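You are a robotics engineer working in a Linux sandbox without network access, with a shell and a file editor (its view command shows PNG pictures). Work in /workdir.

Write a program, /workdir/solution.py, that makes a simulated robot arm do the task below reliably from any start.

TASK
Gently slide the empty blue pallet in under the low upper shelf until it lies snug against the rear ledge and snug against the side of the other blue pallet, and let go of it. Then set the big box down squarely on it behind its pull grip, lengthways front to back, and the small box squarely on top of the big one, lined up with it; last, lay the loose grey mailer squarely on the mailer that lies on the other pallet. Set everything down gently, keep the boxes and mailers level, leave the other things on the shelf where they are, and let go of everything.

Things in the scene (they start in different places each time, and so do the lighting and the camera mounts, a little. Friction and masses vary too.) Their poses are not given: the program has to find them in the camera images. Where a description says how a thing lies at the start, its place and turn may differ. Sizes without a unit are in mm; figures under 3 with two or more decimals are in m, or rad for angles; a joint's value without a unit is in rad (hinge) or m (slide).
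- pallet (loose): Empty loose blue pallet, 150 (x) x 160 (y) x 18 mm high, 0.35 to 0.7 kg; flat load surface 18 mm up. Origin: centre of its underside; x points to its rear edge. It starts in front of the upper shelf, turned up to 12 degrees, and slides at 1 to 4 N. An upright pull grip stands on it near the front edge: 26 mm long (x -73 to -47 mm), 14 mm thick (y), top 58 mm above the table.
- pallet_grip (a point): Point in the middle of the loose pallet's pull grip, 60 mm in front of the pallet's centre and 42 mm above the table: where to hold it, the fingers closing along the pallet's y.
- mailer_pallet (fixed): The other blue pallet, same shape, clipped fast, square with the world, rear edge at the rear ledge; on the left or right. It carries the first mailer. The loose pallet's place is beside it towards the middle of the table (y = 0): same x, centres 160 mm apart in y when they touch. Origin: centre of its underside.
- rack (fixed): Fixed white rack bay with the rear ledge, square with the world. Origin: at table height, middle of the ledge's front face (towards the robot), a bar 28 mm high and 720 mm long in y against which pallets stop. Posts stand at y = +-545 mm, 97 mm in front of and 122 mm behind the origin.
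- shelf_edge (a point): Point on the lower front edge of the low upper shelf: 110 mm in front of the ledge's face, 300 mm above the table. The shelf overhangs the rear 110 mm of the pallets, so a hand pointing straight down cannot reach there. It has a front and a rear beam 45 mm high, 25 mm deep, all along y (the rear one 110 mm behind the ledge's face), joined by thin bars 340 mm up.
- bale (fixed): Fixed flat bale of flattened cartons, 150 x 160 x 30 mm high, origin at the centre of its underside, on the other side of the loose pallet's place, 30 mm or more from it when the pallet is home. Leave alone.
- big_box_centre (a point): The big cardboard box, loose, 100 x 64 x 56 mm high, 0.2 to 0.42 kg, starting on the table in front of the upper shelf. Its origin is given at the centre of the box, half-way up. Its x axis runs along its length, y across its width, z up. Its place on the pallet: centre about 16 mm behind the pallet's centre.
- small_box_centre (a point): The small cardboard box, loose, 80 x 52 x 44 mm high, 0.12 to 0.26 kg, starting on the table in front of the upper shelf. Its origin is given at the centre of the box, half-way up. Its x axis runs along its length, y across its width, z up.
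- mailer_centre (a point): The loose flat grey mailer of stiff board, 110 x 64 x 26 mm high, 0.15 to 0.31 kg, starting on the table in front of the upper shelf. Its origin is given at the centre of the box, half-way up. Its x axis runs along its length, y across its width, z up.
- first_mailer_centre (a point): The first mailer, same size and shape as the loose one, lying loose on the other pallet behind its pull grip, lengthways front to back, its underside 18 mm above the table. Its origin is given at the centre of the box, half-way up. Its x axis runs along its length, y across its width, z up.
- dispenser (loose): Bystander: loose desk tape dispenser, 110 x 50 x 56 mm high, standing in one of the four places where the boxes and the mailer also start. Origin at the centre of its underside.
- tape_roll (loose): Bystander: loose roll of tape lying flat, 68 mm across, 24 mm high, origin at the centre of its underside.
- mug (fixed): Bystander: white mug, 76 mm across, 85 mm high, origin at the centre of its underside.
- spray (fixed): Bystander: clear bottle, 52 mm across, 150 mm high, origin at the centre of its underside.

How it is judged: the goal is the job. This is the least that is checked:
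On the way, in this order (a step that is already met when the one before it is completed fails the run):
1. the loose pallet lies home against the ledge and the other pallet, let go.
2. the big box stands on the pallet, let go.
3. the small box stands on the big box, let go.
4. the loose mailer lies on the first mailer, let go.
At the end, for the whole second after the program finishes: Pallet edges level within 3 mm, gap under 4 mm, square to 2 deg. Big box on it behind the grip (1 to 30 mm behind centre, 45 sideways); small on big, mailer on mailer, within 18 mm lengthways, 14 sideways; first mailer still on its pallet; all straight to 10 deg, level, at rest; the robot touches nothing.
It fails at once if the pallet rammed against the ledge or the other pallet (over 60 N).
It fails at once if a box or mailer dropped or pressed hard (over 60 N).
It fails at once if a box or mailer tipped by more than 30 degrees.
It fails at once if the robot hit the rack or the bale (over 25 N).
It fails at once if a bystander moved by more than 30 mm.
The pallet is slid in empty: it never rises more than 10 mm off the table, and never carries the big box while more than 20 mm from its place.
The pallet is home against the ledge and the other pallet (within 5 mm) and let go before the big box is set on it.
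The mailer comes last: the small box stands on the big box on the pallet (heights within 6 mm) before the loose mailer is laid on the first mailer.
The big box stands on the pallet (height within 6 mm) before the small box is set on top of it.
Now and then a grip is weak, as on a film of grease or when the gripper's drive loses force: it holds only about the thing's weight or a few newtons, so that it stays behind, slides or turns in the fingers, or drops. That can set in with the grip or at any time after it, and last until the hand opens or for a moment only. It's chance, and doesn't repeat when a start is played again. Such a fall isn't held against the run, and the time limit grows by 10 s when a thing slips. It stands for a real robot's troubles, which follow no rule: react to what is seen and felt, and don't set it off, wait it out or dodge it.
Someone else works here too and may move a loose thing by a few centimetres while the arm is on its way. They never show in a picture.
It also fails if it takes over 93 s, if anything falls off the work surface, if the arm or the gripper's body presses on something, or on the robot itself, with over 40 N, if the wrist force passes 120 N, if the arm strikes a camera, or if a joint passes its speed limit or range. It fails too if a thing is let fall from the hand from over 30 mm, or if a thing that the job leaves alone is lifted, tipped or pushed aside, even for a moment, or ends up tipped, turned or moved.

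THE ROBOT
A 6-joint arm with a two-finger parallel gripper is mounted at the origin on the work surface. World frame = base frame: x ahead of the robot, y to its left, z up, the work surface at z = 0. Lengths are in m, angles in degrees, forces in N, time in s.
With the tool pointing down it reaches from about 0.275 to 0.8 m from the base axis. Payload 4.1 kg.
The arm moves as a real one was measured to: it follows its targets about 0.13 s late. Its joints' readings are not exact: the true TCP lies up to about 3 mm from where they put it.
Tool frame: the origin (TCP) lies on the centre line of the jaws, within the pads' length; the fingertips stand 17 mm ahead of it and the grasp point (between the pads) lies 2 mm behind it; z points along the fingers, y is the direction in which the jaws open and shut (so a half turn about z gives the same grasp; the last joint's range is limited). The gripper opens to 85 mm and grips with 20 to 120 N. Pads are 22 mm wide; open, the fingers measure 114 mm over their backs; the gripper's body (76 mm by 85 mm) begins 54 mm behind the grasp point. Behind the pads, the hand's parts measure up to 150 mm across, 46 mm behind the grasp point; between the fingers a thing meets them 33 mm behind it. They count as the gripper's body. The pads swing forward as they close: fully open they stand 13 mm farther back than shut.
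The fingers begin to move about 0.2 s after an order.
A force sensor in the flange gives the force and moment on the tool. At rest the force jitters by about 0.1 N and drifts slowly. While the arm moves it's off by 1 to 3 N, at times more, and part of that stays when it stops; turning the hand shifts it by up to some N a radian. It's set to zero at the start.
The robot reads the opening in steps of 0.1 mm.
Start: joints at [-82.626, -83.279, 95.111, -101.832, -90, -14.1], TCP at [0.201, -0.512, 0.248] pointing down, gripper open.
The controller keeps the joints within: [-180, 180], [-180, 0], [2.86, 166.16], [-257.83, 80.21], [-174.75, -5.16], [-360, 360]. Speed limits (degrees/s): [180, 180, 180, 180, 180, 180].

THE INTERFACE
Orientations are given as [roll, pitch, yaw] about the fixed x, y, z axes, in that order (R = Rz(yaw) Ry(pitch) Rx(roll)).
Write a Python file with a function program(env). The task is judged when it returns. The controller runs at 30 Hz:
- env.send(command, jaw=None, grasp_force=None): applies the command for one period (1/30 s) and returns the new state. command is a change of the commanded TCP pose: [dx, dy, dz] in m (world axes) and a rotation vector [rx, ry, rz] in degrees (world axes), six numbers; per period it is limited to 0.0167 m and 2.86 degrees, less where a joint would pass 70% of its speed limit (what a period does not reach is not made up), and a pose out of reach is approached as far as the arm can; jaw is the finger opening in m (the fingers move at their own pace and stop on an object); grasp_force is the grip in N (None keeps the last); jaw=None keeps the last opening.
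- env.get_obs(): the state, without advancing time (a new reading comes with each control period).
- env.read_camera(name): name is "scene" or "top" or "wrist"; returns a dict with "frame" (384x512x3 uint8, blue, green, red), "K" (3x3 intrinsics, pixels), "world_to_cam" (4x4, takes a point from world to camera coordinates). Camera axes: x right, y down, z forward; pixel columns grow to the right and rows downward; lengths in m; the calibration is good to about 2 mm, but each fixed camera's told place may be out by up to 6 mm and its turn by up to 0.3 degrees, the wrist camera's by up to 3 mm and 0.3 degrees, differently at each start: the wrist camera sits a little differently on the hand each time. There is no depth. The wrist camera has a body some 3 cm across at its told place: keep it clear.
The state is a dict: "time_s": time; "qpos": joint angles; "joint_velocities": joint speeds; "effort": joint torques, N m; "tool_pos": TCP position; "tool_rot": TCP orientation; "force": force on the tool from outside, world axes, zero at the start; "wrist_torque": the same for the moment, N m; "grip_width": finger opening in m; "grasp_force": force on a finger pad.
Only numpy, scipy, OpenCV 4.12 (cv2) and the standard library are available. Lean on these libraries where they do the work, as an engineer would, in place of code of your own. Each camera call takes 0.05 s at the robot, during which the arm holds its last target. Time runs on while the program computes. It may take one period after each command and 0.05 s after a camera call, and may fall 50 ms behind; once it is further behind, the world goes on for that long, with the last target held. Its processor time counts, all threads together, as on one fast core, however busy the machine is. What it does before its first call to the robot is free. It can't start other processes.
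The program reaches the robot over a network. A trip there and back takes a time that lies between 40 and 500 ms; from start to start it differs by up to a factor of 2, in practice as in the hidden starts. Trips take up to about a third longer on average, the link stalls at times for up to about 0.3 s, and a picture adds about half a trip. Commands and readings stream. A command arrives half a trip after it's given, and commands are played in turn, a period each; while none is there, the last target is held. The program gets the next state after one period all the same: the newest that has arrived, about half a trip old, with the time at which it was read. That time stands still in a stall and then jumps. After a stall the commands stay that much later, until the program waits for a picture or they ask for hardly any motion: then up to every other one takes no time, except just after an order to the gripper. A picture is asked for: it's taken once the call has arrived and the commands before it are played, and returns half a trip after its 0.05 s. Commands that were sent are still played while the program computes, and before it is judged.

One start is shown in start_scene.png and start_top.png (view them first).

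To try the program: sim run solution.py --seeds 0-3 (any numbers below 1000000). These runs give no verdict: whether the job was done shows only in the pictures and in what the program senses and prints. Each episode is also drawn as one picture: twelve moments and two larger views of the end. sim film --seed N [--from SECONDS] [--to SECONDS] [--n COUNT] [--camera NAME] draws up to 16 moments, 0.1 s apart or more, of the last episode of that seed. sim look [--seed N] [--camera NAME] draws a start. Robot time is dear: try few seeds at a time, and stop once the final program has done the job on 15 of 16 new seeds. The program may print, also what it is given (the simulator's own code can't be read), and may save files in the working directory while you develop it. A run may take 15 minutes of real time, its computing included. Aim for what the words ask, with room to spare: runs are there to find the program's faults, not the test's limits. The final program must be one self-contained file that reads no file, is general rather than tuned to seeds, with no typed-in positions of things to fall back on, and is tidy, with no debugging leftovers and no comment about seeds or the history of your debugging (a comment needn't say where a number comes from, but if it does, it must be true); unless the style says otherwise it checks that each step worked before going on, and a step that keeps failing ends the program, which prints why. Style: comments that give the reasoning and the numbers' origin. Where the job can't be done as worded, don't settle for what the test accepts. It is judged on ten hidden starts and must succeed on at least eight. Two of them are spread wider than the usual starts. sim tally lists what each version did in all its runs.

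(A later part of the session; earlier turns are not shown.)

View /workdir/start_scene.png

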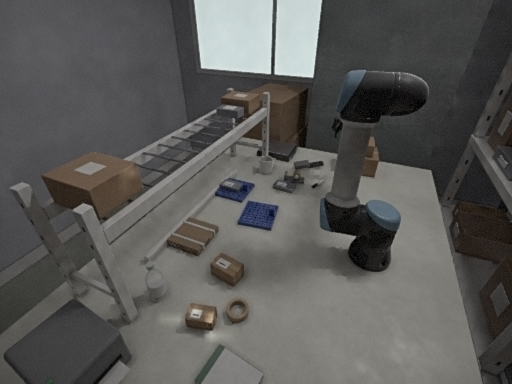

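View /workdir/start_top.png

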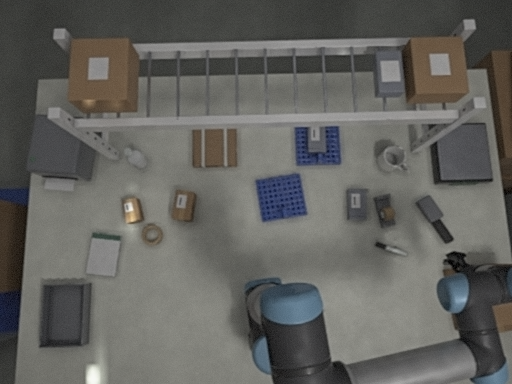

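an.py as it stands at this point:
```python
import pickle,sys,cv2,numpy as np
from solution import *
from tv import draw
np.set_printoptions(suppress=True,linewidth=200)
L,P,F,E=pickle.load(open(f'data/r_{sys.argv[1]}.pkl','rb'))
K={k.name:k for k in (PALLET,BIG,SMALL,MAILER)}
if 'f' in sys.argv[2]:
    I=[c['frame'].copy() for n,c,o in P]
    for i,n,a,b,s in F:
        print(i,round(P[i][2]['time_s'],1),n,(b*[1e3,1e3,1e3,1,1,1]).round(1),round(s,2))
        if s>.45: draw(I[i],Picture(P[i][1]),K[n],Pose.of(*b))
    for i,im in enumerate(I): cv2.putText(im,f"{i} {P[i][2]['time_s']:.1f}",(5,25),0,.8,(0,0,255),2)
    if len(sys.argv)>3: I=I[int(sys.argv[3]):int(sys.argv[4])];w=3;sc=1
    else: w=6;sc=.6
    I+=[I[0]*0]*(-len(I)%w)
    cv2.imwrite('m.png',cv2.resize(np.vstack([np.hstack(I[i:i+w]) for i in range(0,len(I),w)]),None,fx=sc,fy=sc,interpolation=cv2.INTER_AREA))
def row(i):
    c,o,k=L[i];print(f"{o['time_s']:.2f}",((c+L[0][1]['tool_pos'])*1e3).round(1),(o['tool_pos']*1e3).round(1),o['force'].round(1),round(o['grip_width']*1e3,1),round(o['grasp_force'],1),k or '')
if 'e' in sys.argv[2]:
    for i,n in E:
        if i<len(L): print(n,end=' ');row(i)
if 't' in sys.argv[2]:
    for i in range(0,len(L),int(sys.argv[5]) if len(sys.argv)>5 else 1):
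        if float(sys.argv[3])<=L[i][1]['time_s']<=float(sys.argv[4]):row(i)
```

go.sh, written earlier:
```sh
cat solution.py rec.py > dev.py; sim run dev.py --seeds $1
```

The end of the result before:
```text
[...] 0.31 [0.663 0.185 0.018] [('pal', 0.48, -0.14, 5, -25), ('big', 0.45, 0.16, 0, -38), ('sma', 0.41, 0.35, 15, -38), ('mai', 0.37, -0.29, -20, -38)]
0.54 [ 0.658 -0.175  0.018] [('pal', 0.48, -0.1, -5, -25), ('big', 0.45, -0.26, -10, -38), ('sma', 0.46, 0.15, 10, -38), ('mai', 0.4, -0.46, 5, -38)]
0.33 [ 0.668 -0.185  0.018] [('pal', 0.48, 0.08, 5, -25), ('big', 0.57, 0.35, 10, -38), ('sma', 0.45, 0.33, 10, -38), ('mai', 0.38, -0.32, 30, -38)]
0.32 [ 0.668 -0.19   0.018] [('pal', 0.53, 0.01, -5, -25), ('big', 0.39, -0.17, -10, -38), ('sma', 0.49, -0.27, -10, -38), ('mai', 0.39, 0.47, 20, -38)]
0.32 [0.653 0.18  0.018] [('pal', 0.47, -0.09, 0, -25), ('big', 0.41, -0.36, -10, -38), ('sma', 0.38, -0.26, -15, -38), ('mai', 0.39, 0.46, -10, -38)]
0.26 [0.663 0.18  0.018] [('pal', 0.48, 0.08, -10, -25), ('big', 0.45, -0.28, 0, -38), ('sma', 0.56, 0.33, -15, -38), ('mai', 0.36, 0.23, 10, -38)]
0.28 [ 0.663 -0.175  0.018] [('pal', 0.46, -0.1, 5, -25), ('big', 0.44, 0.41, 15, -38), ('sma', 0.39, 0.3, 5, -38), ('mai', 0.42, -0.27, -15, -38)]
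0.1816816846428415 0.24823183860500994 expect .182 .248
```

```bash
cd /workdir; sh go.sh 0
```

```text
seed 0: ran (53.43 s, 0.55 s of it while the program computed)
  peaks (forces smoothed over 0.04 s; joint_speed as a share of its limit): {'wrist_N': 39.66, 'joint_speed': 0.47}
  printed:
    pallet: +0.0 mm from level, gap -0.7 mm, turned -0.0 deg, side and ledge felt: [True, True]
    big box: -0.3, +1.1, -0.1 mm and +0.3 deg from its place
    small box, at 49 s: not square: -7.7, -0.7, +11.9 mm and +1.0 deg from its place
    Stopped: the small box lies where the hand cannot reach it
    key 154033
seed 0 drawn, picture: /workdir/pics/film_23_0.png
1 run
```

```bash
cd /workdir; python3 an.py 154033 fe
```

View /workdir/m.png

View /workdir/pics/film_23_0.png

```text
1 4.1 mailer [679.8 187.   44.9   0.    0.   -2.3] 0.31
1 4.1 mailer [679.1 173.9  45.7   0.    0.   -2.6] 0.95
1 4.1 pallet [660.8 185.5  18.3   0.    0.    0.6] 0.92
2 5.7 pallet [467.9  85.4  17.7  -0.   -0.    1.6] 0.98
3 6.5 pallet [468.   85.3  17.8  -0.    0.    1.5] 0.93
4 8.3 pallet [468.3  82.5  17.9  -0.    0.    1.9] 0.94
5 9.4 pallet [468.3  13.7  17.8  -0.    0.    0.6] 0.94
6 11.6 pallet [646.3  13.2  18.2  -0.   -0.    0.5] 0.91
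7 18.6 pallet [661.9  26.1  18.3   0.    0.    0.5] 0.95
7 18.6 pallet [660.3 185.4  18.3   0.    0.    0.6] 0.97
8 20.4 big box [496.8 393.1  55.9  -0.    0.   -9.9] 0.46
8 20.4 big box [482.7 395.6  56.2  -0.    0.  -10.1] 0.97
9 21.2 big box [483.  395.5  56.2  -1.3   0.7  -9.9] 0.91
10 23.1 big box [483.3 395.4  56.   -1.2   0.7 -10.2] 0.91
11 25.6 big box [483.  395.2 126.6  -1.3   0.8 -10.1] 0.91
12 27.8 big box [531.9  26.4 127.2   0.1  -0.4   0.7] 0.88
12 27.8 pallet [660.4  26.3  18.3  -0.    0.    0.6] 0.93
13 30.5 big box [675.3  26.5  84.7   0.1   0.9   0.3] 0.91
14 34.9 big box [675.1  27.6  74.2   0.6   0.7   0.8] 0.93
15 36.6 small box [450.  256.8  44.4  -2.9   2.2  18.4] 0.52
15 36.6 small box [442.9 254.4  43.2   0.5   0.3  18.2] 0.97
16 37.4 small box [442.7 254.5  43.8  -0.9   1.2  18.2] 0.9
17 39.0 small box [442.9 254.5  43.5  -0.9   0.6  17.8] 0.95
18 40.2 small box [442.7 254.4 130.9  -0.9   0.5  17.9] 0.88
19 41.9 small box [529.7  27.5 131.6   0.    0.1   1. ] 0.9
19 41.9 big box [674.6  28.   74.4   0.6   0.7   0.9] 0.97
20 45.1 small box [674.6  28.  128.3   0.6   1.    0.8] 0.81
21 49.5 small box [667.   27.  130.4  -4.    4.9   2. ] 0.6
21 49.5 small box [667.   27.  130.5  -3.9   4.9   1.9] 0.6
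22 50.9 small box [686.2  31.5 110.8  -1.9  10.9   2.6] 0.46
22 50.9 small box [675.3  29.9 115.9   2.3  -0.9   0.5] 0.7
22 50.9 small box [675.4  30.  115.8   2.4  -0.9   0.4] 0.71
22 50.9 small box [665.6  26.6 135.3  -3.2   6.    1.7] 0.65
23 52.0 small box [669.5  27.9 128.4  -5.6   4.1   1.6] 0.66
23 52.0 small box [669.5  27.9 128.4  -5.6   4.1   1.6] 0.66
move 0.35 [ 201.4 -511.7  248.3] [ 201.3 -511.8  248.3] [0.2 0.3 0.1] 85.4 0.0 
look 4.17 [597.5 185.  110. ] [597.5 185.  110. ] [-6.7 -2.3 -2.1] 85.4 0.0 {'jaw': 0.06}
open 4.17 [597.5 185.  110. ] [597.5 185.  110. ] [-6.7 -2.3 -2.1] 85.4 0.0 {'jaw': 0.06}
move 4.20 [597.4 184.9 110. ] [597.5 185.  110. ] [-6.4 -2.1 -1.9] 85.4 0.0 
look 5.75 [387.6  85.  118. ] [387.6  85.  118.2] [-5.1 -2.6 -2.7] 59.9 0.0 
move 5.75 [387.6  85.  118. ] [387.6  85.  118.2] [-5.1 -2.6 -2.7] 59.9 0.0 
look 6.54 [393.   83.4  80.8] [393.   83.4  80.8] [-5.7 -2.3 -1.6] 59.9 0.0 
move 6.54 [393.   83.4  80.8] [393.   83.4  80.8] [-5.7 -2.3 -1.6] 59.9 0.0 
grip 7.43 [408.   83.7  43.8] [407.8  83.7  44. ] [-5.6 -3.  -2.1] 59.9 0.0 {'jaw': 0.0, 'grasp_force': 25}
look 8.31 [408.   83.7  43.8] [408.1  83.7  43.9] [-4.5 -2.2 -1.9] 13.8 16.5 
move 8.31 [408.   83.7  43.8] [408.1  83.7  43.9] [-4.5 -2.2 -1.9] 13.8 16.5 
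look 9.45 [408.2  16.1  43.9] [408.1  16.2  43.8] [-5.4 -0.8 -2.9] 13.8 14.5 
move 9.45 [408.2  16.1  43.9] [408.1  16.2  43.8] [-5.4 -0.8 -2.9] 13.8 14.5 
look 11.67 [590.3  16.   43.8] [590.4  15.9  44.2] [-8.6 -2.5  2.6] 13.6 25.5 
move 11.67 [590.3  16.   43.8] [590.4  15.9  44.2] [-8.6 -2.5  2.6] 13.6 25.5 
touch 13.62 [601.4  24.6  43.8] [601.6  24.1  44.2] [-8.4 -3.4  2.4] 13.6 25.5 
touch 14.66 [601.7  28.8  43.8] [601.7  28.5  44.2] [-6.  -6.4  0.4] 13.6 25.4 
open 15.56 [605.3  28.8  43.8] [605.5  28.5  44.2] [-9.5 -6.4  2.4] 13.6 25.9 {'jaw': 0.05}
move 16.10 [605.2  28.8  44. ] [605.2  28.8  43.8] [-5.9 -2.5 -1.9] 50.0 0.0 
look 18.61 [590.6 105.7 109.6] [590.6 105.7 109.6] [-6.  -3.3 -2.3] 50.0 0.0 {'jaw': 0.078}
open 18.61 [590.6 105.7 109.6] [590.6 105.7 109.6] [-6.  -3.3 -2.3] 50.0 0.0 {'jaw': 0.078}
move 18.63 [590.6 105.8 109.6] [590.6 105.7 109.6] [-5.5 -3.2 -2.9] 50.0 0.0 
look 20.48 [466.3 407.3 119. ] [466.3 407.3 119.2] [-3.8 -2.8 -3.5] 78.0 0.0 
move 20.48 [466.3 407.3 119. ] [466.3 407.3 119.2] [-3.8 -2.8 -3.5] 78.0 0.0 
look 21.27 [468.5 401.4  82.2] [468.5 401.4  82.3] [-4.4 -1.6 -2.3] 78.0 0.0 
move 21.27 [468.5 401.4  82.2] [468.5 401.4  82.3] [-4.4 -1.6 -2.3] 78.0 0.0 
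grip 22.15 [483.4 398.5  45.1] [483.2 398.4  45.4] [-4.7 -1.7 -3.4] 78.0 0.0 {'jaw': 0.048, 'grasp_force': 25}
look 23.16 [483.4 398.5  45.2] [483.4 398.6  45.4] [-4.8 -1.4 -1.2] 63.5 27.9 
move 23.16 [483.4 398.5  45.2] [483.4 398.6  45.4] [-4.8 -1.4 -1.2] 63.5 27.9 
look 25.59 [483.4 398.5 116.5] [483.1 398.4 115.9] [-3.5 -2.2 -7.4] 63.5 28.2 
move 25.59 [483.4 398.5 116.5] [483.1 398.4 115.9] [-3.5 -2.2 -7.4] 63.5 28.2 
look 27.83 [531.9  29.7 117. ] [531.6  29.8 116.6] [-5.8 -1.8 -7.5] 63.5 28.2 
move 27.83 [531.9  29.7 117. ] [531.6  29.8 116.6] [-5.8 -1.8 -7.5] 63.5 28.2 
move 29.40 [675.3  29.9 116.8] [674.9  30.  116.2] [-5.3 -2.6 -7.2] 63.5 28.2 
look 30.56 [675.3  29.9  74.1] [675.   30.   73.6] [-4.8 -2.6 -6.7] 63.5 28.2 
move 30.56 [675.3  29.9  74.1] [675.   30.   73.6] [-4.8 -2.6 -6.7] 63.5 28.2 
touch 31.13 [675.5  29.9  66.5] [675.2  30.   66.2] [-5.  -2.8 -6.7] 63.5 28.2 
open 31.82 [675.5  29.9  64.6] [675.6  30.1  64.1] [-4.5 -1.3 -2. ] 63.5 28.1 {'jaw': 0.078}
move 32.36 [675.4  29.9  64.7] [675.5  29.9  64.6] [-4.2 -2.3 -2.7] 77.8 0.0 
look 34.88 [585.5  28.6 109.6] [585.5  28.6 109.6] [-4.7 -2.  -3.2] 78.0 0.0 {'jaw': 0.066}
open 34.88 [585.5  28.6 109.6] [585.5  28.6 109.6] [-4.7 -2.  -3.2] 78.0 0.0 {'jaw': 0.066}
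move 34.92 [585.4  28.7 109.6] [585.5  28.6 109.6] [-4.7 -2.3 -3.8] 78.0 0.0 
look 36.59 [424.  250.8 107. ] [424.  250.7 107.2] [-5.9 -4.  -2.9] 66.0 0.0 
move 36.59 [424.  250.8 107. ] [424.  250.7 107.2] [-5.9 -4.  -2.9] 66.0 0.0 
look 37.38 [427.6 252.8  69.3] [427.6 252.8  69.3] [-5.5 -4.8 -2.3] 66.0 0.0 
move 37.38 [427.6 252.8  69.3] [427.6 252.8  69.3] [-5.5 -4.8 -2.3] 66.0 0.0 
grip 38.28 [441.5 257.3  32.8] [441.4 257.2  32.9] [-4.8 -4.1 -3.3] 66.0 0.0 {'jaw': 0.036, 'grasp_force': 25}
look 38.98 [441.5 257.3  32.8] [441.6 257.3  32.9] [-5.5 -3.4 -0.8] 51.7 26.0 
move 38.98 [441.5 257.3  32.8] [441.6 257.3  32.9] [-5.5 -3.4 -0.8] 51.7 26.0 
look 40.26 [441.5 257.2 120.7] [441.3 257.2 120.4] [-5.7 -3.9 -6.5] 51.7 26.4 
move 40.26 [441.5 257.2 120.7] [441.3 257.2 120.4] [-5.7 -3.9 -6.5] 51.7 26.4 
look 41.90 [529.8  30.8 120.7] [529.6  30.9 120.4] [-5.2 -2.3 -5.7] 51.7 26.4 
move 41.90 [529.8  30.8 120.7] [529.6  30.9 120.4] [-5.2 -2.3 -5.7] 51.7 26.4 
move 44.52 [674.4  31.4 120. ] [674.3  31.4 119.6] [-5.4 -2.  -5.9] 51.7 26.4 
look 45.13 [674.5  31.4 117.6] [674.3  31.5 117.3] [-4.9 -3.2 -5.6] 51.7 26.4 
move 45.13 [674.5  31.4 117.6] [674.3  31.5 117.3] [-4.9 -3.2 -5.6] 51.7 26.4 
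touch 45.73 [674.5  31.4 110.6] [674.3  31.4 110.5] [-5.3 -2.1 -4.6] 51.7 26.4 
open 46.61 [674.5  31.4 107.8] [674.5  31.4 107.7] [-4.2 -3.  -3.9] 51.7 26.4 {'jaw': 0.066}
move 46.98 [674.4  31.4 107.8] [674.5  31.4 107.8] [-5.2 -2.3 -2.9] 65.9 0.0 
look 49.49 [584.5  30.2 152.8] [584.5  30.2 152.8] [-4.8 -2.9 -3. ] 66.0 0.0 {'jaw': 0.066}
open 49.49 [584.5  30.2 152.8] [584.5  30.2 152.8] [-4.8 -2.9 -3. ] 66.0 0.0 {'jaw': 0.066}
move 49.52 [584.5  30.2 152.9] [584.5  30.2 152.8] [-4.8 -2.8 -2.9] 66.0 0.0 
look 51.04 [565.9  27.  170. ] [565.9  27.  170. ] [-5.5 -2.7 -2.1] 66.0 0.0 {'jaw': 0.066}
open 51.04 [565.9  27.  170. ] [565.9  27.  170. ] [-5.5 -2.7 -2.1] 66.0 0.0 {'jaw': 0.066}
move 51.08 [566.  27. 170.] [565.8  27.  170. ] [-5.5 -2.6 -1.8] 66.0 0.0
```

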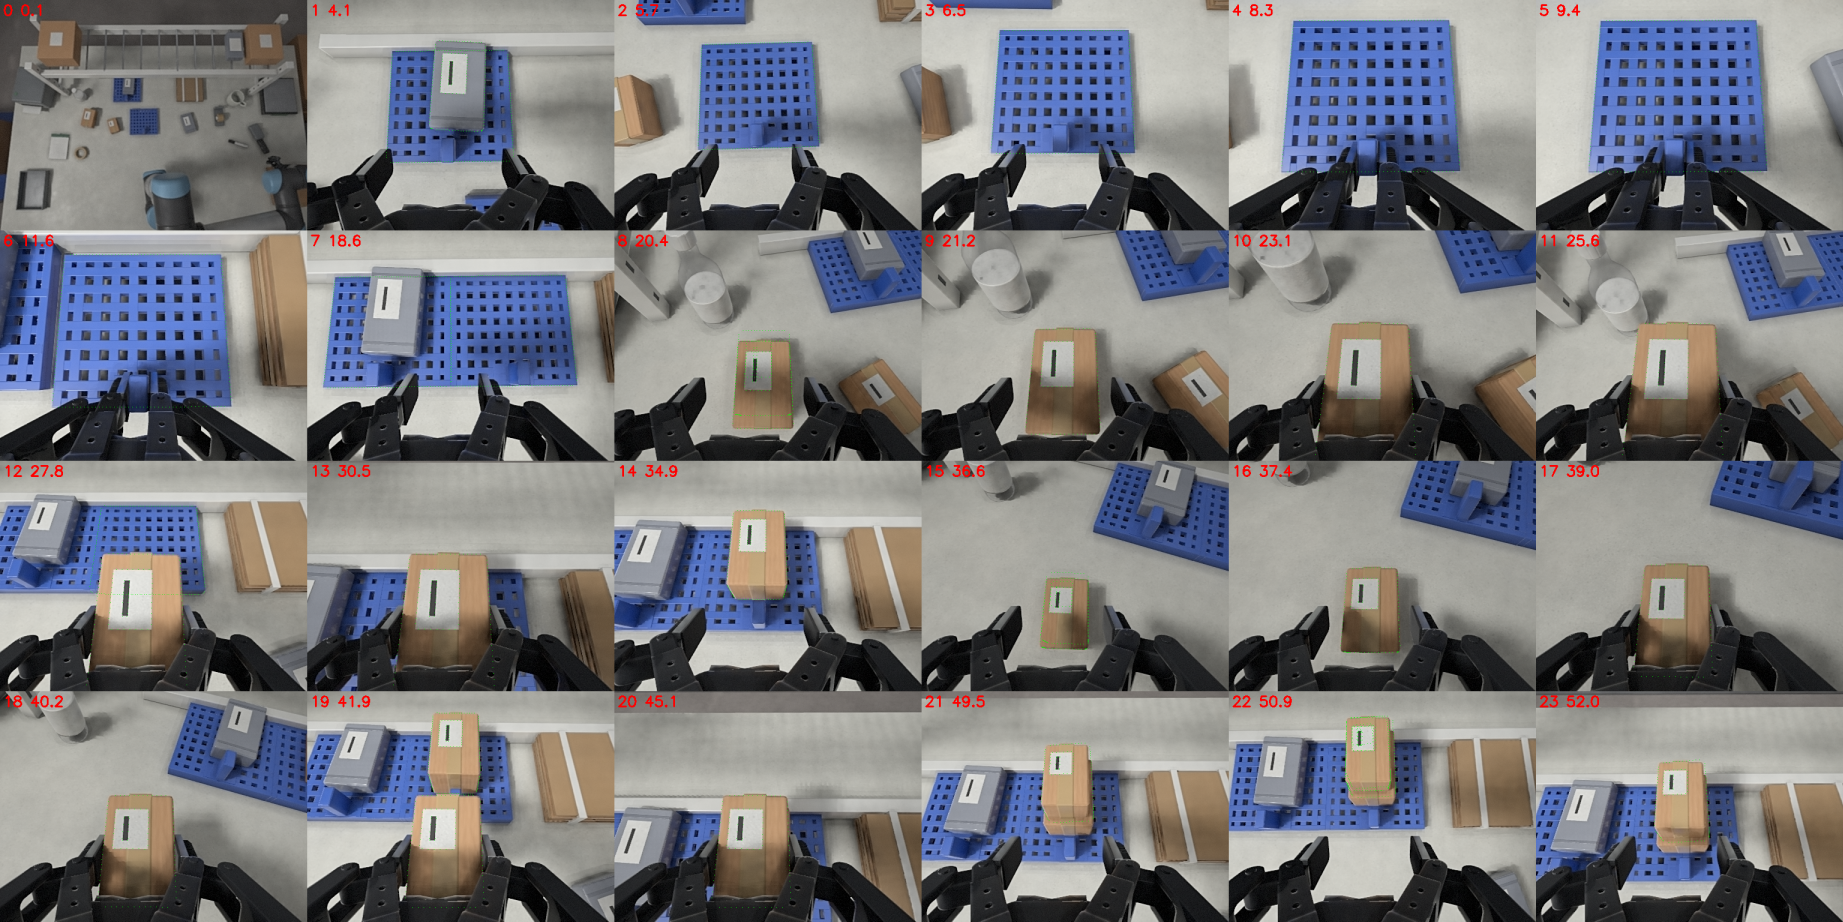

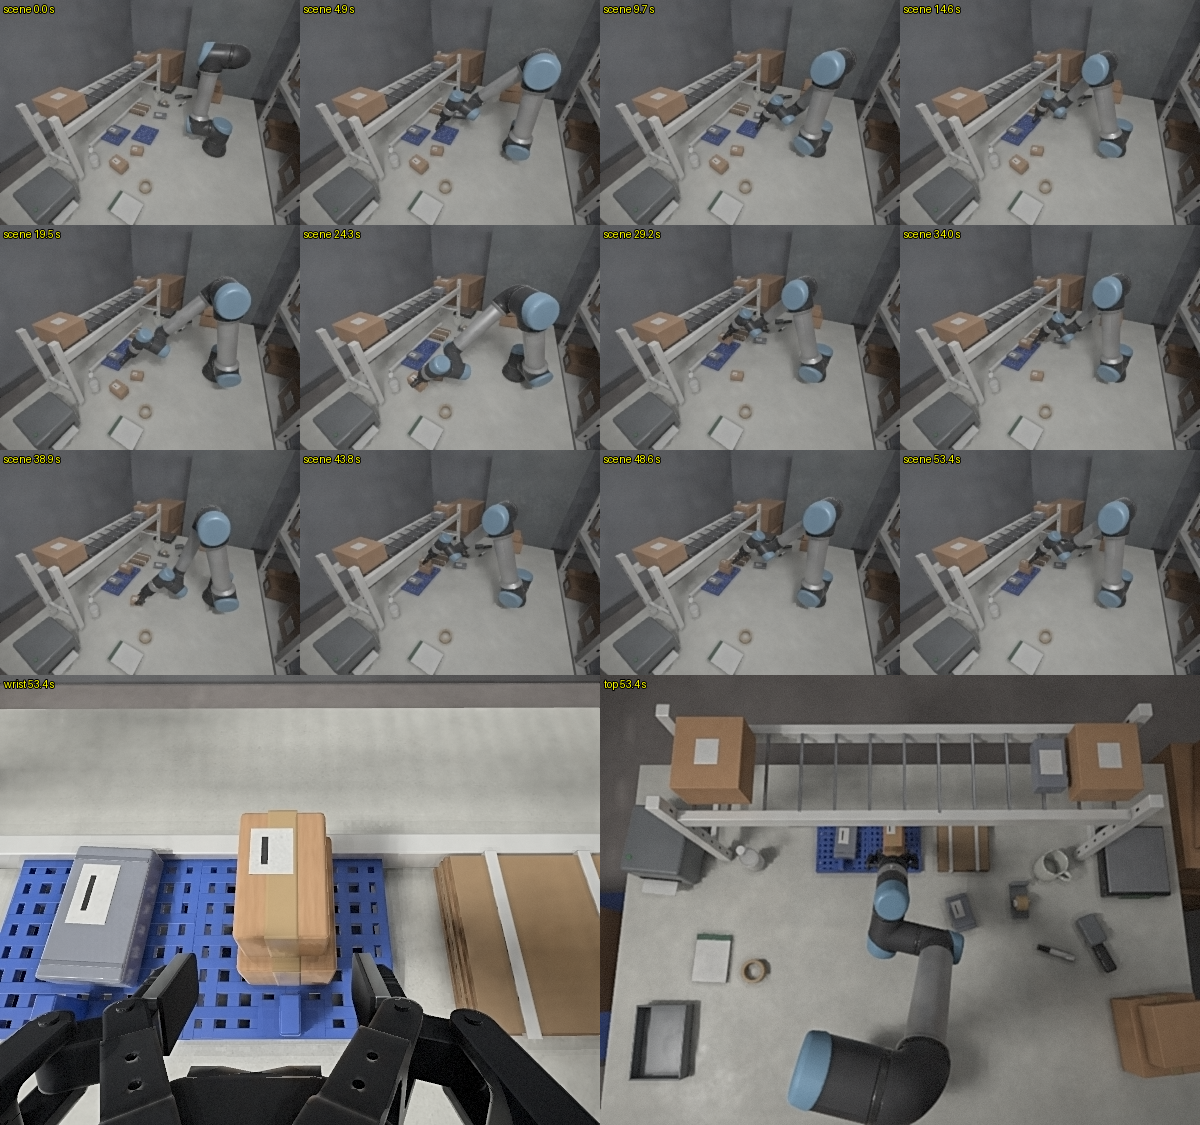

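```bash
cd /workdir; python3 an.py 154033 t 13.6 15.9;echo;  python3 an.py 154033 t 31.1 32.3; echo; python3 an.py 154033 t 45.7 46.8; echo; python3 an.py 154033 t 22.1 24.2 2; python3 -c "
import pickle,numpy as np
L=pickle.load(open('data/r_154033.pkl','rb'))[0]
print([(round(o['time_s'],2),o['force'].round().tolist()) for c,o,k in L if np.linalg.norm(o['force'])>14])"
```

```text
13.60 [601.4  24.3  43.8] [601.6  24.1  44.2] [-8.6 -3.4  2.5] 13.6 25.5 
13.62 [601.4  24.6  43.8] [601.6  24.1  44.2] [-8.4 -3.4  2.4] 13.6 25.5 
13.66 [601.4  24.8  43.8] [601.6  24.1  44.2] [-8.  -3.4  2.5] 13.6 25.5 
13.70 [601.4  25.1  43.8] [601.6  24.1  44.2] [-8.1 -3.3  2.4] 13.6 25.6 
13.72 [601.4  25.4  43.8] [601.6  24.1  44.2] [-8.8 -4.2  2.3] 13.6 25.6 
13.76 [601.4  25.6  43.8] [601.6  24.2  44.2] [-6.9 -4.3  1.2] 13.6 25.4 
13.79 [601.4  25.9  43.8] [601.6  24.3  44.2] [-6.8 -4.5  1.2] 13.6 25.2 
13.82 [601.4  26.2  43.8] [601.7  24.5  44.2] [-6.5 -4.2  1.1] 13.6 25.2 
13.87 [601.4  26.4  43.8] [601.7  24.8  44.2] [-6.7 -4.1  1.6] 13.6 25.2 
13.90 [601.4  26.7  43.8] [601.7  25.   44.2] [-6.7 -4.   1.6] 13.6 25.2 
13.93 [601.4  27.   43.8] [601.7  25.2  44.2] [-6.4 -4.6  1.6] 13.6 25.2 
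13.96 [601.4  27.2  43.8] [601.7  25.5  44.2] [-7.6 -4.2  2. ] 13.6 25.2 
13.99 [601.4  27.5  43.8] [601.7  25.8  44.2] [-6.7 -4.1  2. ] 13.6 25.2 
14.03 [601.4  27.8  43.8] [601.7  26.1  44.2] [-6.5 -3.7  1.3] 13.6 25.2 
14.06 [601.4  28.   43.8] [601.7  26.3  44.2] [-6.3 -3.6  1.2] 13.6 25.2 
14.09 [601.4  28.3  43.8] [601.7  26.5  44.2] [-6.5 -4.2  1.1] 13.6 25.2 
14.12 [601.4  28.6  43.8] [601.7  26.8  44.2] [-5.9 -4.7  1.4] 13.6 25.2 
14.16 [601.4  28.8  43.8] [601.7  27.1  44.2] [-5.9 -4.1  1.2] 13.6 25.2 
14.19 [601.4  29.1  43.8] [601.7  27.3  44.2] [-6.  -4.8  1.3] 13.6 25.2 
14.23 [601.4  29.4  43.8] [601.7  27.7  44.2] [-6.4 -4.6  1.4] 13.6 25.2 
14.26 [601.4  29.6  43.8] [601.7  27.9  44.2] [-6.2 -4.6  0.9] 13.6 25.2 
14.29 [601.4  29.9  43.8] [601.7  28.1  44.2] [-5.9 -4.2  1. ] 13.6 25.2 
14.33 [601.4  30.2  43.8] [601.7  28.5  44.2] [-6.  -4.7  1.1] 13.6 25.2 
14.37 [601.4  30.4  43.8] [601.7  28.6  44.2] [-5.8 -8.6  0.4] 13.6 25.2 
14.39 [601.4  30.7  43.8] [601.7  28.6  44.2] [ -5.8 -10.3   0.2] 13.6 25.2 
14.43 [601.4  28.8  43.8] [601.7  28.7  44.2] [ -5.9 -13.5  -0.3] 13.6 25.3 
14.46 [601.4  28.8  43.8] [601.7  28.7  44.2] [ -6.1 -14.8   0.2] 13.6 25.4 
14.49 [601.4  28.8  43.8] [601.7  28.8  44.2] [ -6.6 -16.2   0.6] 13.6 25.5 
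14.53 [601.4  28.8  43.8] [601.7  28.6  44.2] [ -5.7 -12.5   0.9] 13.6 25.4 
14.57 [601.4  28.8  43.8] [601.7  28.6  44.2] [-6.2 -9.8  1.1] 13.6 25.4 
14.60 [601.4  28.8  43.8] [601.7  28.5  44.2] [-5.9 -7.4  0.9] 13.6 25.4 
14.63 [601.4  28.8  43.8] [601.7  28.5  44.2] [-5.9 -7.2  0.5] 13.6 25.4 
14.66 [601.7  28.8  43.8] [601.7  28.5  44.2] [-6.  -6.4  0.4] 13.6 25.4 
14.70 [601.9  28.8  43.8] [601.7  28.5  44.2] [-5.4 -6.2  0.7] 13.6 25.3 
14.72 [602.2  28.8  43.8] [601.7  28.5  44.2] [-5.7 -5.9  0.4] 13.6 25.4 
14.76 [602.5  28.8  43.8] [601.7  28.5  44.2] [-7.6 -6.   1.7] 13.6 25.6 
14.79 [602.7  28.8  43.8] [601.8  28.5  44.2] [-8.6 -6.   2.5] 13.6 25.8 
14.82 [603.   28.8  43.8] [601.9  28.5  44.2] [-8.9 -5.9  2.7] 13.6 25.9 
14.86 [603.3  28.8  43.8] [602.1  28.5  44.2] [-9.3 -5.9  2.6] 13.6 25.9 
14.89 [603.5  28.8  43.8] [602.3  28.5  44.2] [-9.  -5.7  3.1] 13.6 25.9 
14.93 [603.8  28.8  43.8] [602.6  28.5  44.2] [-8.8 -5.5  2.5] 13.6 25.9 
14.96 [604.1  28.8  43.8] [602.8  28.5  44.2] [-9.2 -5.   2.9] 13.6 25.9 
14.99 [604.3  28.8  43.8] [603.1  28.5  44.2] [-9.  -5.2  2.9] 13.6 25.9 
15.03 [604.6  28.8  43.8] [603.4  28.5  44.2] [-9.2 -5.6  3. ] 13.6 25.9 
15.06 [604.9  28.8  43.8] [603.6  28.5  44.2] [-9.4 -4.9  3.1] 13.6 25.9 
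15.10 [605.1  28.8  43.8] [603.9  28.5  44.2] [-9.3 -4.8  3.4] 13.6 25.9 
15.13 [605.4  28.8  43.8] [604.2  28.5  44.2] [-10.1  -5.1   3.2] 13.6 25.9 
15.16 [605.7  28.8  43.8] [604.4  28.5  44.2] [-10.   -5.3   2.8] 13.6 25.9 
15.19 [605.9  28.8  43.8] [604.7  28.5  44.2] [-9.2 -4.9  3.4] 13.6 25.9 
15.22 [606.2  28.8  43.8] [604.9  28.5  44.2] [-9.5 -5.2  3.6] 13.6 25.9 
15.26 [606.5  28.8  43.8] [605.2  28.5  44.2] [-9.6 -5.5  3. ] 13.6 25.9 
15.29 [606.7  28.8  43.8] [605.5  28.5  44.2] [-14.6  -5.1   7. ] 13.6 26.8 
15.32 [605.3  28.8  43.8] [605.6  28.5  44.2] [-24.1  -6.2  13. ] 13.6 28.2 
15.37 [605.3  28.8  43.8] [605.7  28.5  44.2] [-37.6  -6.   21.7] 13.6 30.2 
15.39 [605.3  28.8  43.8] [605.7  28.5  44.2] [-43.5  -6.4  25.7] 13.6 31.0 
15.42 [605.3  28.8  43.8] [605.7  28.5  44.2] [-37.4  -6.6  20.6] 13.6 30.1 
15.45 [605.3  28.8  43.8] [605.6  28.4  44.2] [-20.6  -6.6   9.2] 13.6 27.6 
15.49 [605.3  28.8  43.8] [605.6  28.4  44.2] [-12.6  -6.7   3.5] 13.6 26.3 
15.53 [605.3  28.8  43.8] [605.5  28.5  44.2] [-10.6  -6.3   2.4] 13.6 26.0 
15.56 [605.3  28.8  43.8] [605.5  28.5  44.2] [-9.5 -6.4  2.4] 13.6 25.9 {'jaw': 0.05}
15.60 [605.3  28.8  43.8] [605.5  28.5  44.2] [-7.9 -6.7  1.7] 13.6 25.7 
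15.62 [605.3  28.8  43.8] [605.5  28.5  44.2] [-7.2 -5.7  1.2] 13.6 25.6 
15.65 [605.3  28.8  43.8] [605.5  28.5  44.2] [-7.  -6.3  1.3] 13.6 25.6 
15.70 [605.3  28.8  43.8] [605.5  28.5  44.2] [-7.2 -6.   1.4] 13.6 25.6 
15.73 [605.3  28.8  43.8] [605.5  28.5  44.2] [-6.9 -5.9  1.3] 13.6 25.6 
15.76 [605.3  28.8  43.8] [605.5  28.5  44.2] [-6.5 -6.   1.5] 13.6 25.6 
15.80 [605.3  28.8  43.8] [605.5  28.5  44.2] [-5.5 -5.8 -3.3] 14.2 1.0 
15.82 [605.3  28.8  43.8] [605.4  28.6  44. ] [-6.2 -3.  -2.7] 17.2 0.0 
15.87 [605.3  28.8  43.8] [605.3  28.8  43.9] [-6.5 -2.6 -2.2] 23.2 0.0 
15.89 [605.3  28.8  43.8] [605.3  28.8  43.9] [-6.3 -2.9 -2.1] 26.9 0.0 

31.10 [675.5  29.9  66.8] [675.2  30.   66.3] [-5.1 -2.6 -6.3] 63.5 28.2 
31.13 [675.5  29.9  66.5] [675.2  30.   66.2] [-5.  -2.8 -6.7] 63.5 28.2 
31.17 [675.5  29.9  66.3] [675.2  30.   66.2] [-4.8 -2.7 -6.5] 63.5 28.2 
31.20 [675.5  29.9  66. ] [675.2  30.   66.2] [-4.6 -2.5 -6.5] 63.5 28.2 
31.23 [675.5  29.9  65.7] [675.2  30.   66.1] [-4.2 -2.1 -6.7] 63.5 28.2 
31.27 [675.5  29.9  65.5] [675.2  30.   66. ] [-4.2 -2.6 -7.1] 63.5 28.2 
31.29 [675.5  29.9  65.2] [675.2  30.   65.9] [-4.7 -2.3 -7.1] 63.5 28.2 
31.33 [675.5  29.9  64.9] [675.2  30.   65.7] [-4.5 -2.5 -6.2] 63.5 28.2 
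31.35 [675.5  29.9  64.7] [675.2  30.   65.5] [-4.6 -2.7 -6.7] 63.5 28.2 
31.38 [675.5  29.9  64.4] [675.2  30.   65.3] [-4.7 -2.2 -6.8] 63.5 28.2 
31.43 [675.5  29.9  64.1] [675.2  30.   65. ] [-4.8 -3.  -6.9] 63.5 28.2 
31.46 [675.5  29.9  63.9] [675.2  30.   64.7] [-5.1 -2.2 -5.8] 63.5 28.3 
31.50 [675.5  29.9  63.6] [675.3  30.   64.5] [-4.9 -2.1 -3.9] 63.5 28.4 
31.52 [675.5  29.9  63.3] [675.4  30.   64.5] [-5.1 -1.9 -3.2] 63.5 28.5 
31.56 [675.5  29.9  63.1] [675.4  30.   64.3] [-5.5 -1.8 -1.4] 63.5 28.7 
31.58 [675.5  29.9  62.8] [675.5  30.   64.3] [-5.9 -1.6 -0.7] 63.5 28.8 
31.63 [675.5  29.9  62.5] [675.6  30.   64.1] [-6.3 -1.3  2. ] 63.5 29.0 
31.67 [675.5  29.9  64.6] [675.7  30.   64. ] [-6.7 -1.1  3.3] 63.5 29.1 
31.69 [675.5  29.9  64.6] [675.7  30.   63.9] [-6.1 -0.   3.1] 63.5 29.0 
31.73 [675.5  29.9  64.6] [675.8  30.1  63.8] [-5.1  0.8  3.9] 63.5 28.7 
31.76 [675.5  29.9  64.6] [675.8  30.1  63.8] [-5.9 -0.2  2.3] 63.5 28.6 
31.79 [675.5  29.9  64.6] [675.7  30.1  64. ] [-5.4 -0.9 -0.8] 63.5 28.3 
31.82 [675.5  29.9  64.6] [675.6  30.1  64.1] [-4.5 -1.3 -2. ] 63.5 28.1 
31.82 [675.5  29.9  64.6] [675.6  30.1  64.1] [-4.5 -1.3 -2. ] 63.5 28.1 
31.82 [675.5  29.9  64.6] [675.6  30.1  64.1] [-4.5 -1.3 -2. ] 63.5 28.1 {'jaw': 0.078}
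31.82 [675.5  29.9  64.6] [675.6  30.1  64.1] [-4.5 -1.3 -2. ] 63.5 28.1 
31.82 [675.5  29.9  64.6] [675.6  30.1  64.1] [-4.5 -1.3 -2. ] 63.5 28.1 
31.82 [675.5  29.9  64.6] [675.6  30.1  64.1] [-4.5 -1.3 -2. ] 63.5 28.1 
32.03 [675.5  29.9  64.6] [675.4  30.   64.3] [-3.7 -2.3 -4.8] 63.5 27.9 
32.07 [675.5  29.9  64.6] [675.4  30.   64.3] [-3.7 -2.2 -4.9] 63.5 27.9 
32.10 [675.5  29.9  64.6] [675.4  30.   64.3] [-3.7 -2.3 -5.1] 63.5 27.9 
32.12 [675.5  29.9  64.6] [675.4  30.   64.4] [-3.9 -2.  -4.9] 63.5 27.9 
32.16 [675.5  29.9  64.6] [675.4  30.   64.4] [-3.8 -2.  -4.5] 63.5 27.9 
32.19 [675.5  29.9  64.6] [675.4  30.   64.4] [-4.  -2.1 -4.7] 63.5 27.9 
32.22 [675.5  29.9  64.6] [675.4  30.   64.4] [-3.5 -2.2 -4.9] 63.5 27.9 
32.26 [675.5  29.9  64.6] [675.4  30.   64.4] [-4.6 -2.5 -2.8] 67.0 0.0 
32.30 [675.5  29.9  64.6] [675.5  30.   64.6] [-4.  -2.6 -2.6] 72.8 0.0 

45.70 [674.5  31.4 110.8] [674.3  31.4 110.6] [-5.3 -2.6 -4.9] 51.7 26.4 
45.73 [674.5  31.4 110.6] [674.3  31.4 110.5] [-5.3 -2.1 -4.6] 51.7 26.4 
45.77 [674.5  31.4 110.3] [674.3  31.4 110.5] [-5.  -2.6 -5. ] 51.7 26.4 
45.80 [674.5  31.4 110. ] [674.3  31.4 110.5] [-5.6 -2.6 -4.8] 51.7 26.4 
45.83 [674.5  31.4 109.8] [674.3  31.4 110.4] [-4.9 -2.5 -5. ] 51.7 26.4 
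45.87 [674.5  31.4 109.5] [674.3  31.4 110.3] [-5.  -2.2 -5. ] 51.7 26.4 
45.91 [674.5  31.4 109.2] [674.3  31.4 110.1] [-4.6 -2.7 -4.9] 51.7 26.4 
45.94 [674.5  31.4 109. ] [674.3  31.4 109.9] [-4.7 -2.1 -5.8] 51.7 26.4 
45.98 [674.5  31.4 108.7] [674.3  31.4 109.7] [-4.9 -2.2 -5.6] 51.7 26.4 
46.01 [674.5  31.4 108.4] [674.3  31.4 109.4] [-5.1 -1.9 -5.3] 51.7 26.4 
46.03 [674.5  31.4 108.2] [674.3  31.4 109.2] [-5.1 -2.5 -5.5] 51.7 26.4 
46.08 [674.5  31.4 107.9] [674.3  31.4 108.9] [-4.9 -2.6 -5. ] 51.7 26.4 
46.10 [674.5  31.4 107.6] [674.3  31.4 108.7] [-5.6 -2.6 -4.6] 51.7 26.4 
46.13 [674.5  31.4 107.4] [674.3  31.4 108.5] [-5.2 -2.4 -4.7] 51.7 26.4 
46.17 [674.5  31.4 107.1] [674.3  31.4 108.1] [-5.1 -2.9 -4.8] 51.7 26.4 
46.21 [674.5  31.4 106.8] [674.3  31.4 107.9] [-4.9 -2.7 -4.8] 51.7 26.4 
46.24 [674.5  31.4 106.6] [674.3  31.4 107.7] [-5.5 -2.7 -2.6] 51.7 26.6 
46.27 [674.5  31.4 106.3] [674.4  31.4 107.5] [-6.4 -2.1 -0.7] 51.7 26.9 
46.30 [674.5  31.4 106. ] [674.5  31.4 107.5] [-8.  -1.9  0.5] 51.7 27.1 
46.33 [674.5  31.4 105.8] [674.5  31.4 107.4] [-9.6 -1.9  3. ] 51.7 27.3 
46.37 [674.5  31.4 107.8] [674.6  31.4 107.3] [-10.7  -1.5   4.9] 51.7 27.5 
46.40 [674.5  31.4 107.8] [674.7  31.4 107.3] [-11.2  -1.5   6.5] 51.7 27.6 
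46.43 [674.5  31.4 107.8] [674.7  31.4 107.3] [-12.4  -1.3   7.9] 51.7 27.9 
46.48 [674.5  31.4 107.8] [674.7  31.4 107.3] [-10.1  -2.2   3.2] 51.7 27.3 
46.51 [674.5  31.4 107.8] [674.6  31.4 107.5] [-7.1 -2.3 -0.8] 51.7 26.8 
46.54 [674.5  31.4 107.8] [674.6  31.4 107.6] [-5.9 -2.4 -2.4] 51.7 26.6 
46.56 [674.5  31.4 107.8] [674.5  31.4 107.6] [-4.7 -3.1 -2.8] 51.7 26.5 
46.61 [674.5  31.4 107.8] [674.5  31.4 107.7] [-4.2 -3.  -3.9] 51.7 26.4 {'jaw': 0.066}
46.64 [674.5  31.4 107.8] [674.5  31.4 107.7] [-4.1 -3.2 -3.6] 51.7 26.4 
46.67 [674.5  31.4 107.8] [674.5  31.4 107.7] [-4.3 -2.6 -3.9] 51.7 26.4 
46.70 [674.5  31.4 107.8] [674.5  31.4 107.7] [-4.1 -2.6 -3.5] 51.7 26.4 
46.73 [674.5  31.4 107.8] [674.5  31.4 107.7] [-3.9 -3.2 -3.7] 51.7 26.4 
46.77 [674.5  31.4 107.8] [674.5  31.4 107.7] [-4.1 -3.  -3.8] 51.7 26.4 
46.80 [674.5  31.4 107.8] [674.5  31.4 107.7] [-4.  -2.7 -3.8] 51.7 26.4 

22.10 [483.4 398.5  45.1] [483.  398.4  45.8] [-4.6 -2.2 -2.4] 78.0 0.0 
22.15 [483.4 398.5  45.1] [483.2 398.4  45.4] [-4.7 -1.7 -3.4] 78.0 0.0 
22.15 [483.4 398.5  45.1] [483.2 398.4  45.4] [-4.7 -1.7 -3.4] 78.0 0.0 
22.15 [483.4 398.5  45.1] [483.2 398.4  45.4] [-4.7 -1.7 -3.4] 78.0 0.0 
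22.38 [483.4 398.5  45.1] [483.4 398.5  45.1] [-4.2 -1.7 -3. ] 78.0 0.0 
22.43 [483.4 398.5  45.1] [483.4 398.5  45.1] [-4.2 -1.5 -2.7] 78.0 0.0 
22.50 [483.4 398.5  45.1] [483.4 398.5  45.1] [-4.4 -1.6 -3.2] 78.0 0.0 
22.57 [483.4 398.5  45.1] [483.4 398.5  45.1] [-4.7 -1.4 -3. ] 78.0 0.0 
22.64 [483.4 398.5  45.1] [483.4 398.5  45.1] [-4.6 -1.8 -3.1] 70.0 0.0 
22.71 [483.4 398.5  45.1] [483.5 398.6  45.4] [-5.2 -1.8 -0.4] 63.5 28.2 
22.77 [483.4 398.5  45.1] [483.4 398.6  45.4] [-4.6 -1.6 -1.2] 63.5 27.8 
22.84 [483.4 398.5  45.1] [483.5 398.6  45.4] [-4.4 -1.6 -1.5] 63.5 27.9 
23.19 [483.4 398.5  45.5] [483.5 398.6  45.4] [-4.5 -1.7 -1.1] 63.5 27.9 
23.24 [483.4 398.5  48. ] [483.5 398.6  45.4] [-4.2 -1.6 -1.9] 63.5 27.8 
23.32 [483.4 398.5  53.9] [483.3 398.5  45.5] [-3.6 -1.4 -7. ] 63.5 28.0 
23.39 [483.4 398.5  62.7] [483.  398.3  47.1] [-4.7 -1.8 -8.6] 63.5 28.2 
23.46 [483.4 398.5  72.6] [483.  398.3  51.4] [-4.4 -2.  -7.8] 63.5 28.2 
23.52 [483.4 398.5  82.6] [483.  398.3  57.5] [-4.6 -0.6 -8.6] 63.5 28.2 
23.59 [483.4 398.5  92.6] [483.1 398.4  67.5] [-2.1 -1.7 -7.2] 63.5 28.2 
23.65 [483.4 398.5 102.3] [483.2 398.4  76. ] [-5.6 -2.5 -8. ] 63.5 28.2 
23.72 [483.4 398.5 110.2] [483.2 398.4  85.9] [-5.1 -1.8 -6.5] 63.5 28.2 
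23.79 [483.4 398.5 114.8] [483.2 398.5  96.8] [-3.3 -0.9 -6.3] 63.5 28.2 
23.81 [483.4 398.5 116.3] [483.3 398.5  99.1] [-3.  -1.4 -7.2] 63.5 28.2 
23.91 [483.4 398.5 116.5] [483.3 398.5 109.9] [-4.  -2.1 -6.6] 63.5 28.2 
23.98 [483.4 398.5 116.5] [483.3 398.5 114. ] [-4.2 -2.3 -6.8] 63.5 28.2 
24.06 [483.4 398.5 116.5] [483.2 398.5 115.4] [-4.1 -2.2 -8.4] 63.5 28.2 
24.06 [483.4 398.5 116.5] [483.2 398.5 115.4] [-4.1 -2.2 -8.4] 63.5 28.2 
24.06 [483.4 398.5 116.5] [483.2 398.5 115.4] [-4.1 -2.2 -8.4] 63.5 28.2 
24.06 [483.4 398.5 116.5] [483.2 398.5 115.4] [-4.1 -2.2 -8.4] 63.5 28.2 
[(14.43, [-6.0, -13.0, -0.0]), (14.46, [-6.0, -15.0, 0.0]), (14.49, [-7.0, -16.0, 1.0]), (15.29, [-15.0, -5.0, 7.0]), (15.32, [-24.0, -6.0, 13.0]), (15.37, [-38.0, -6.0, 22.0]), (15.39, [-43.0, -6.0, 26.0]), (15.42, [-37.0, -7.0, 21.0]), (15.45, [-21.0, -7.0, 9.0]), (15.49, [-13.0, -7.0, 4.0]), (46.43, [-12.0, -1.0, 8.0])]
```

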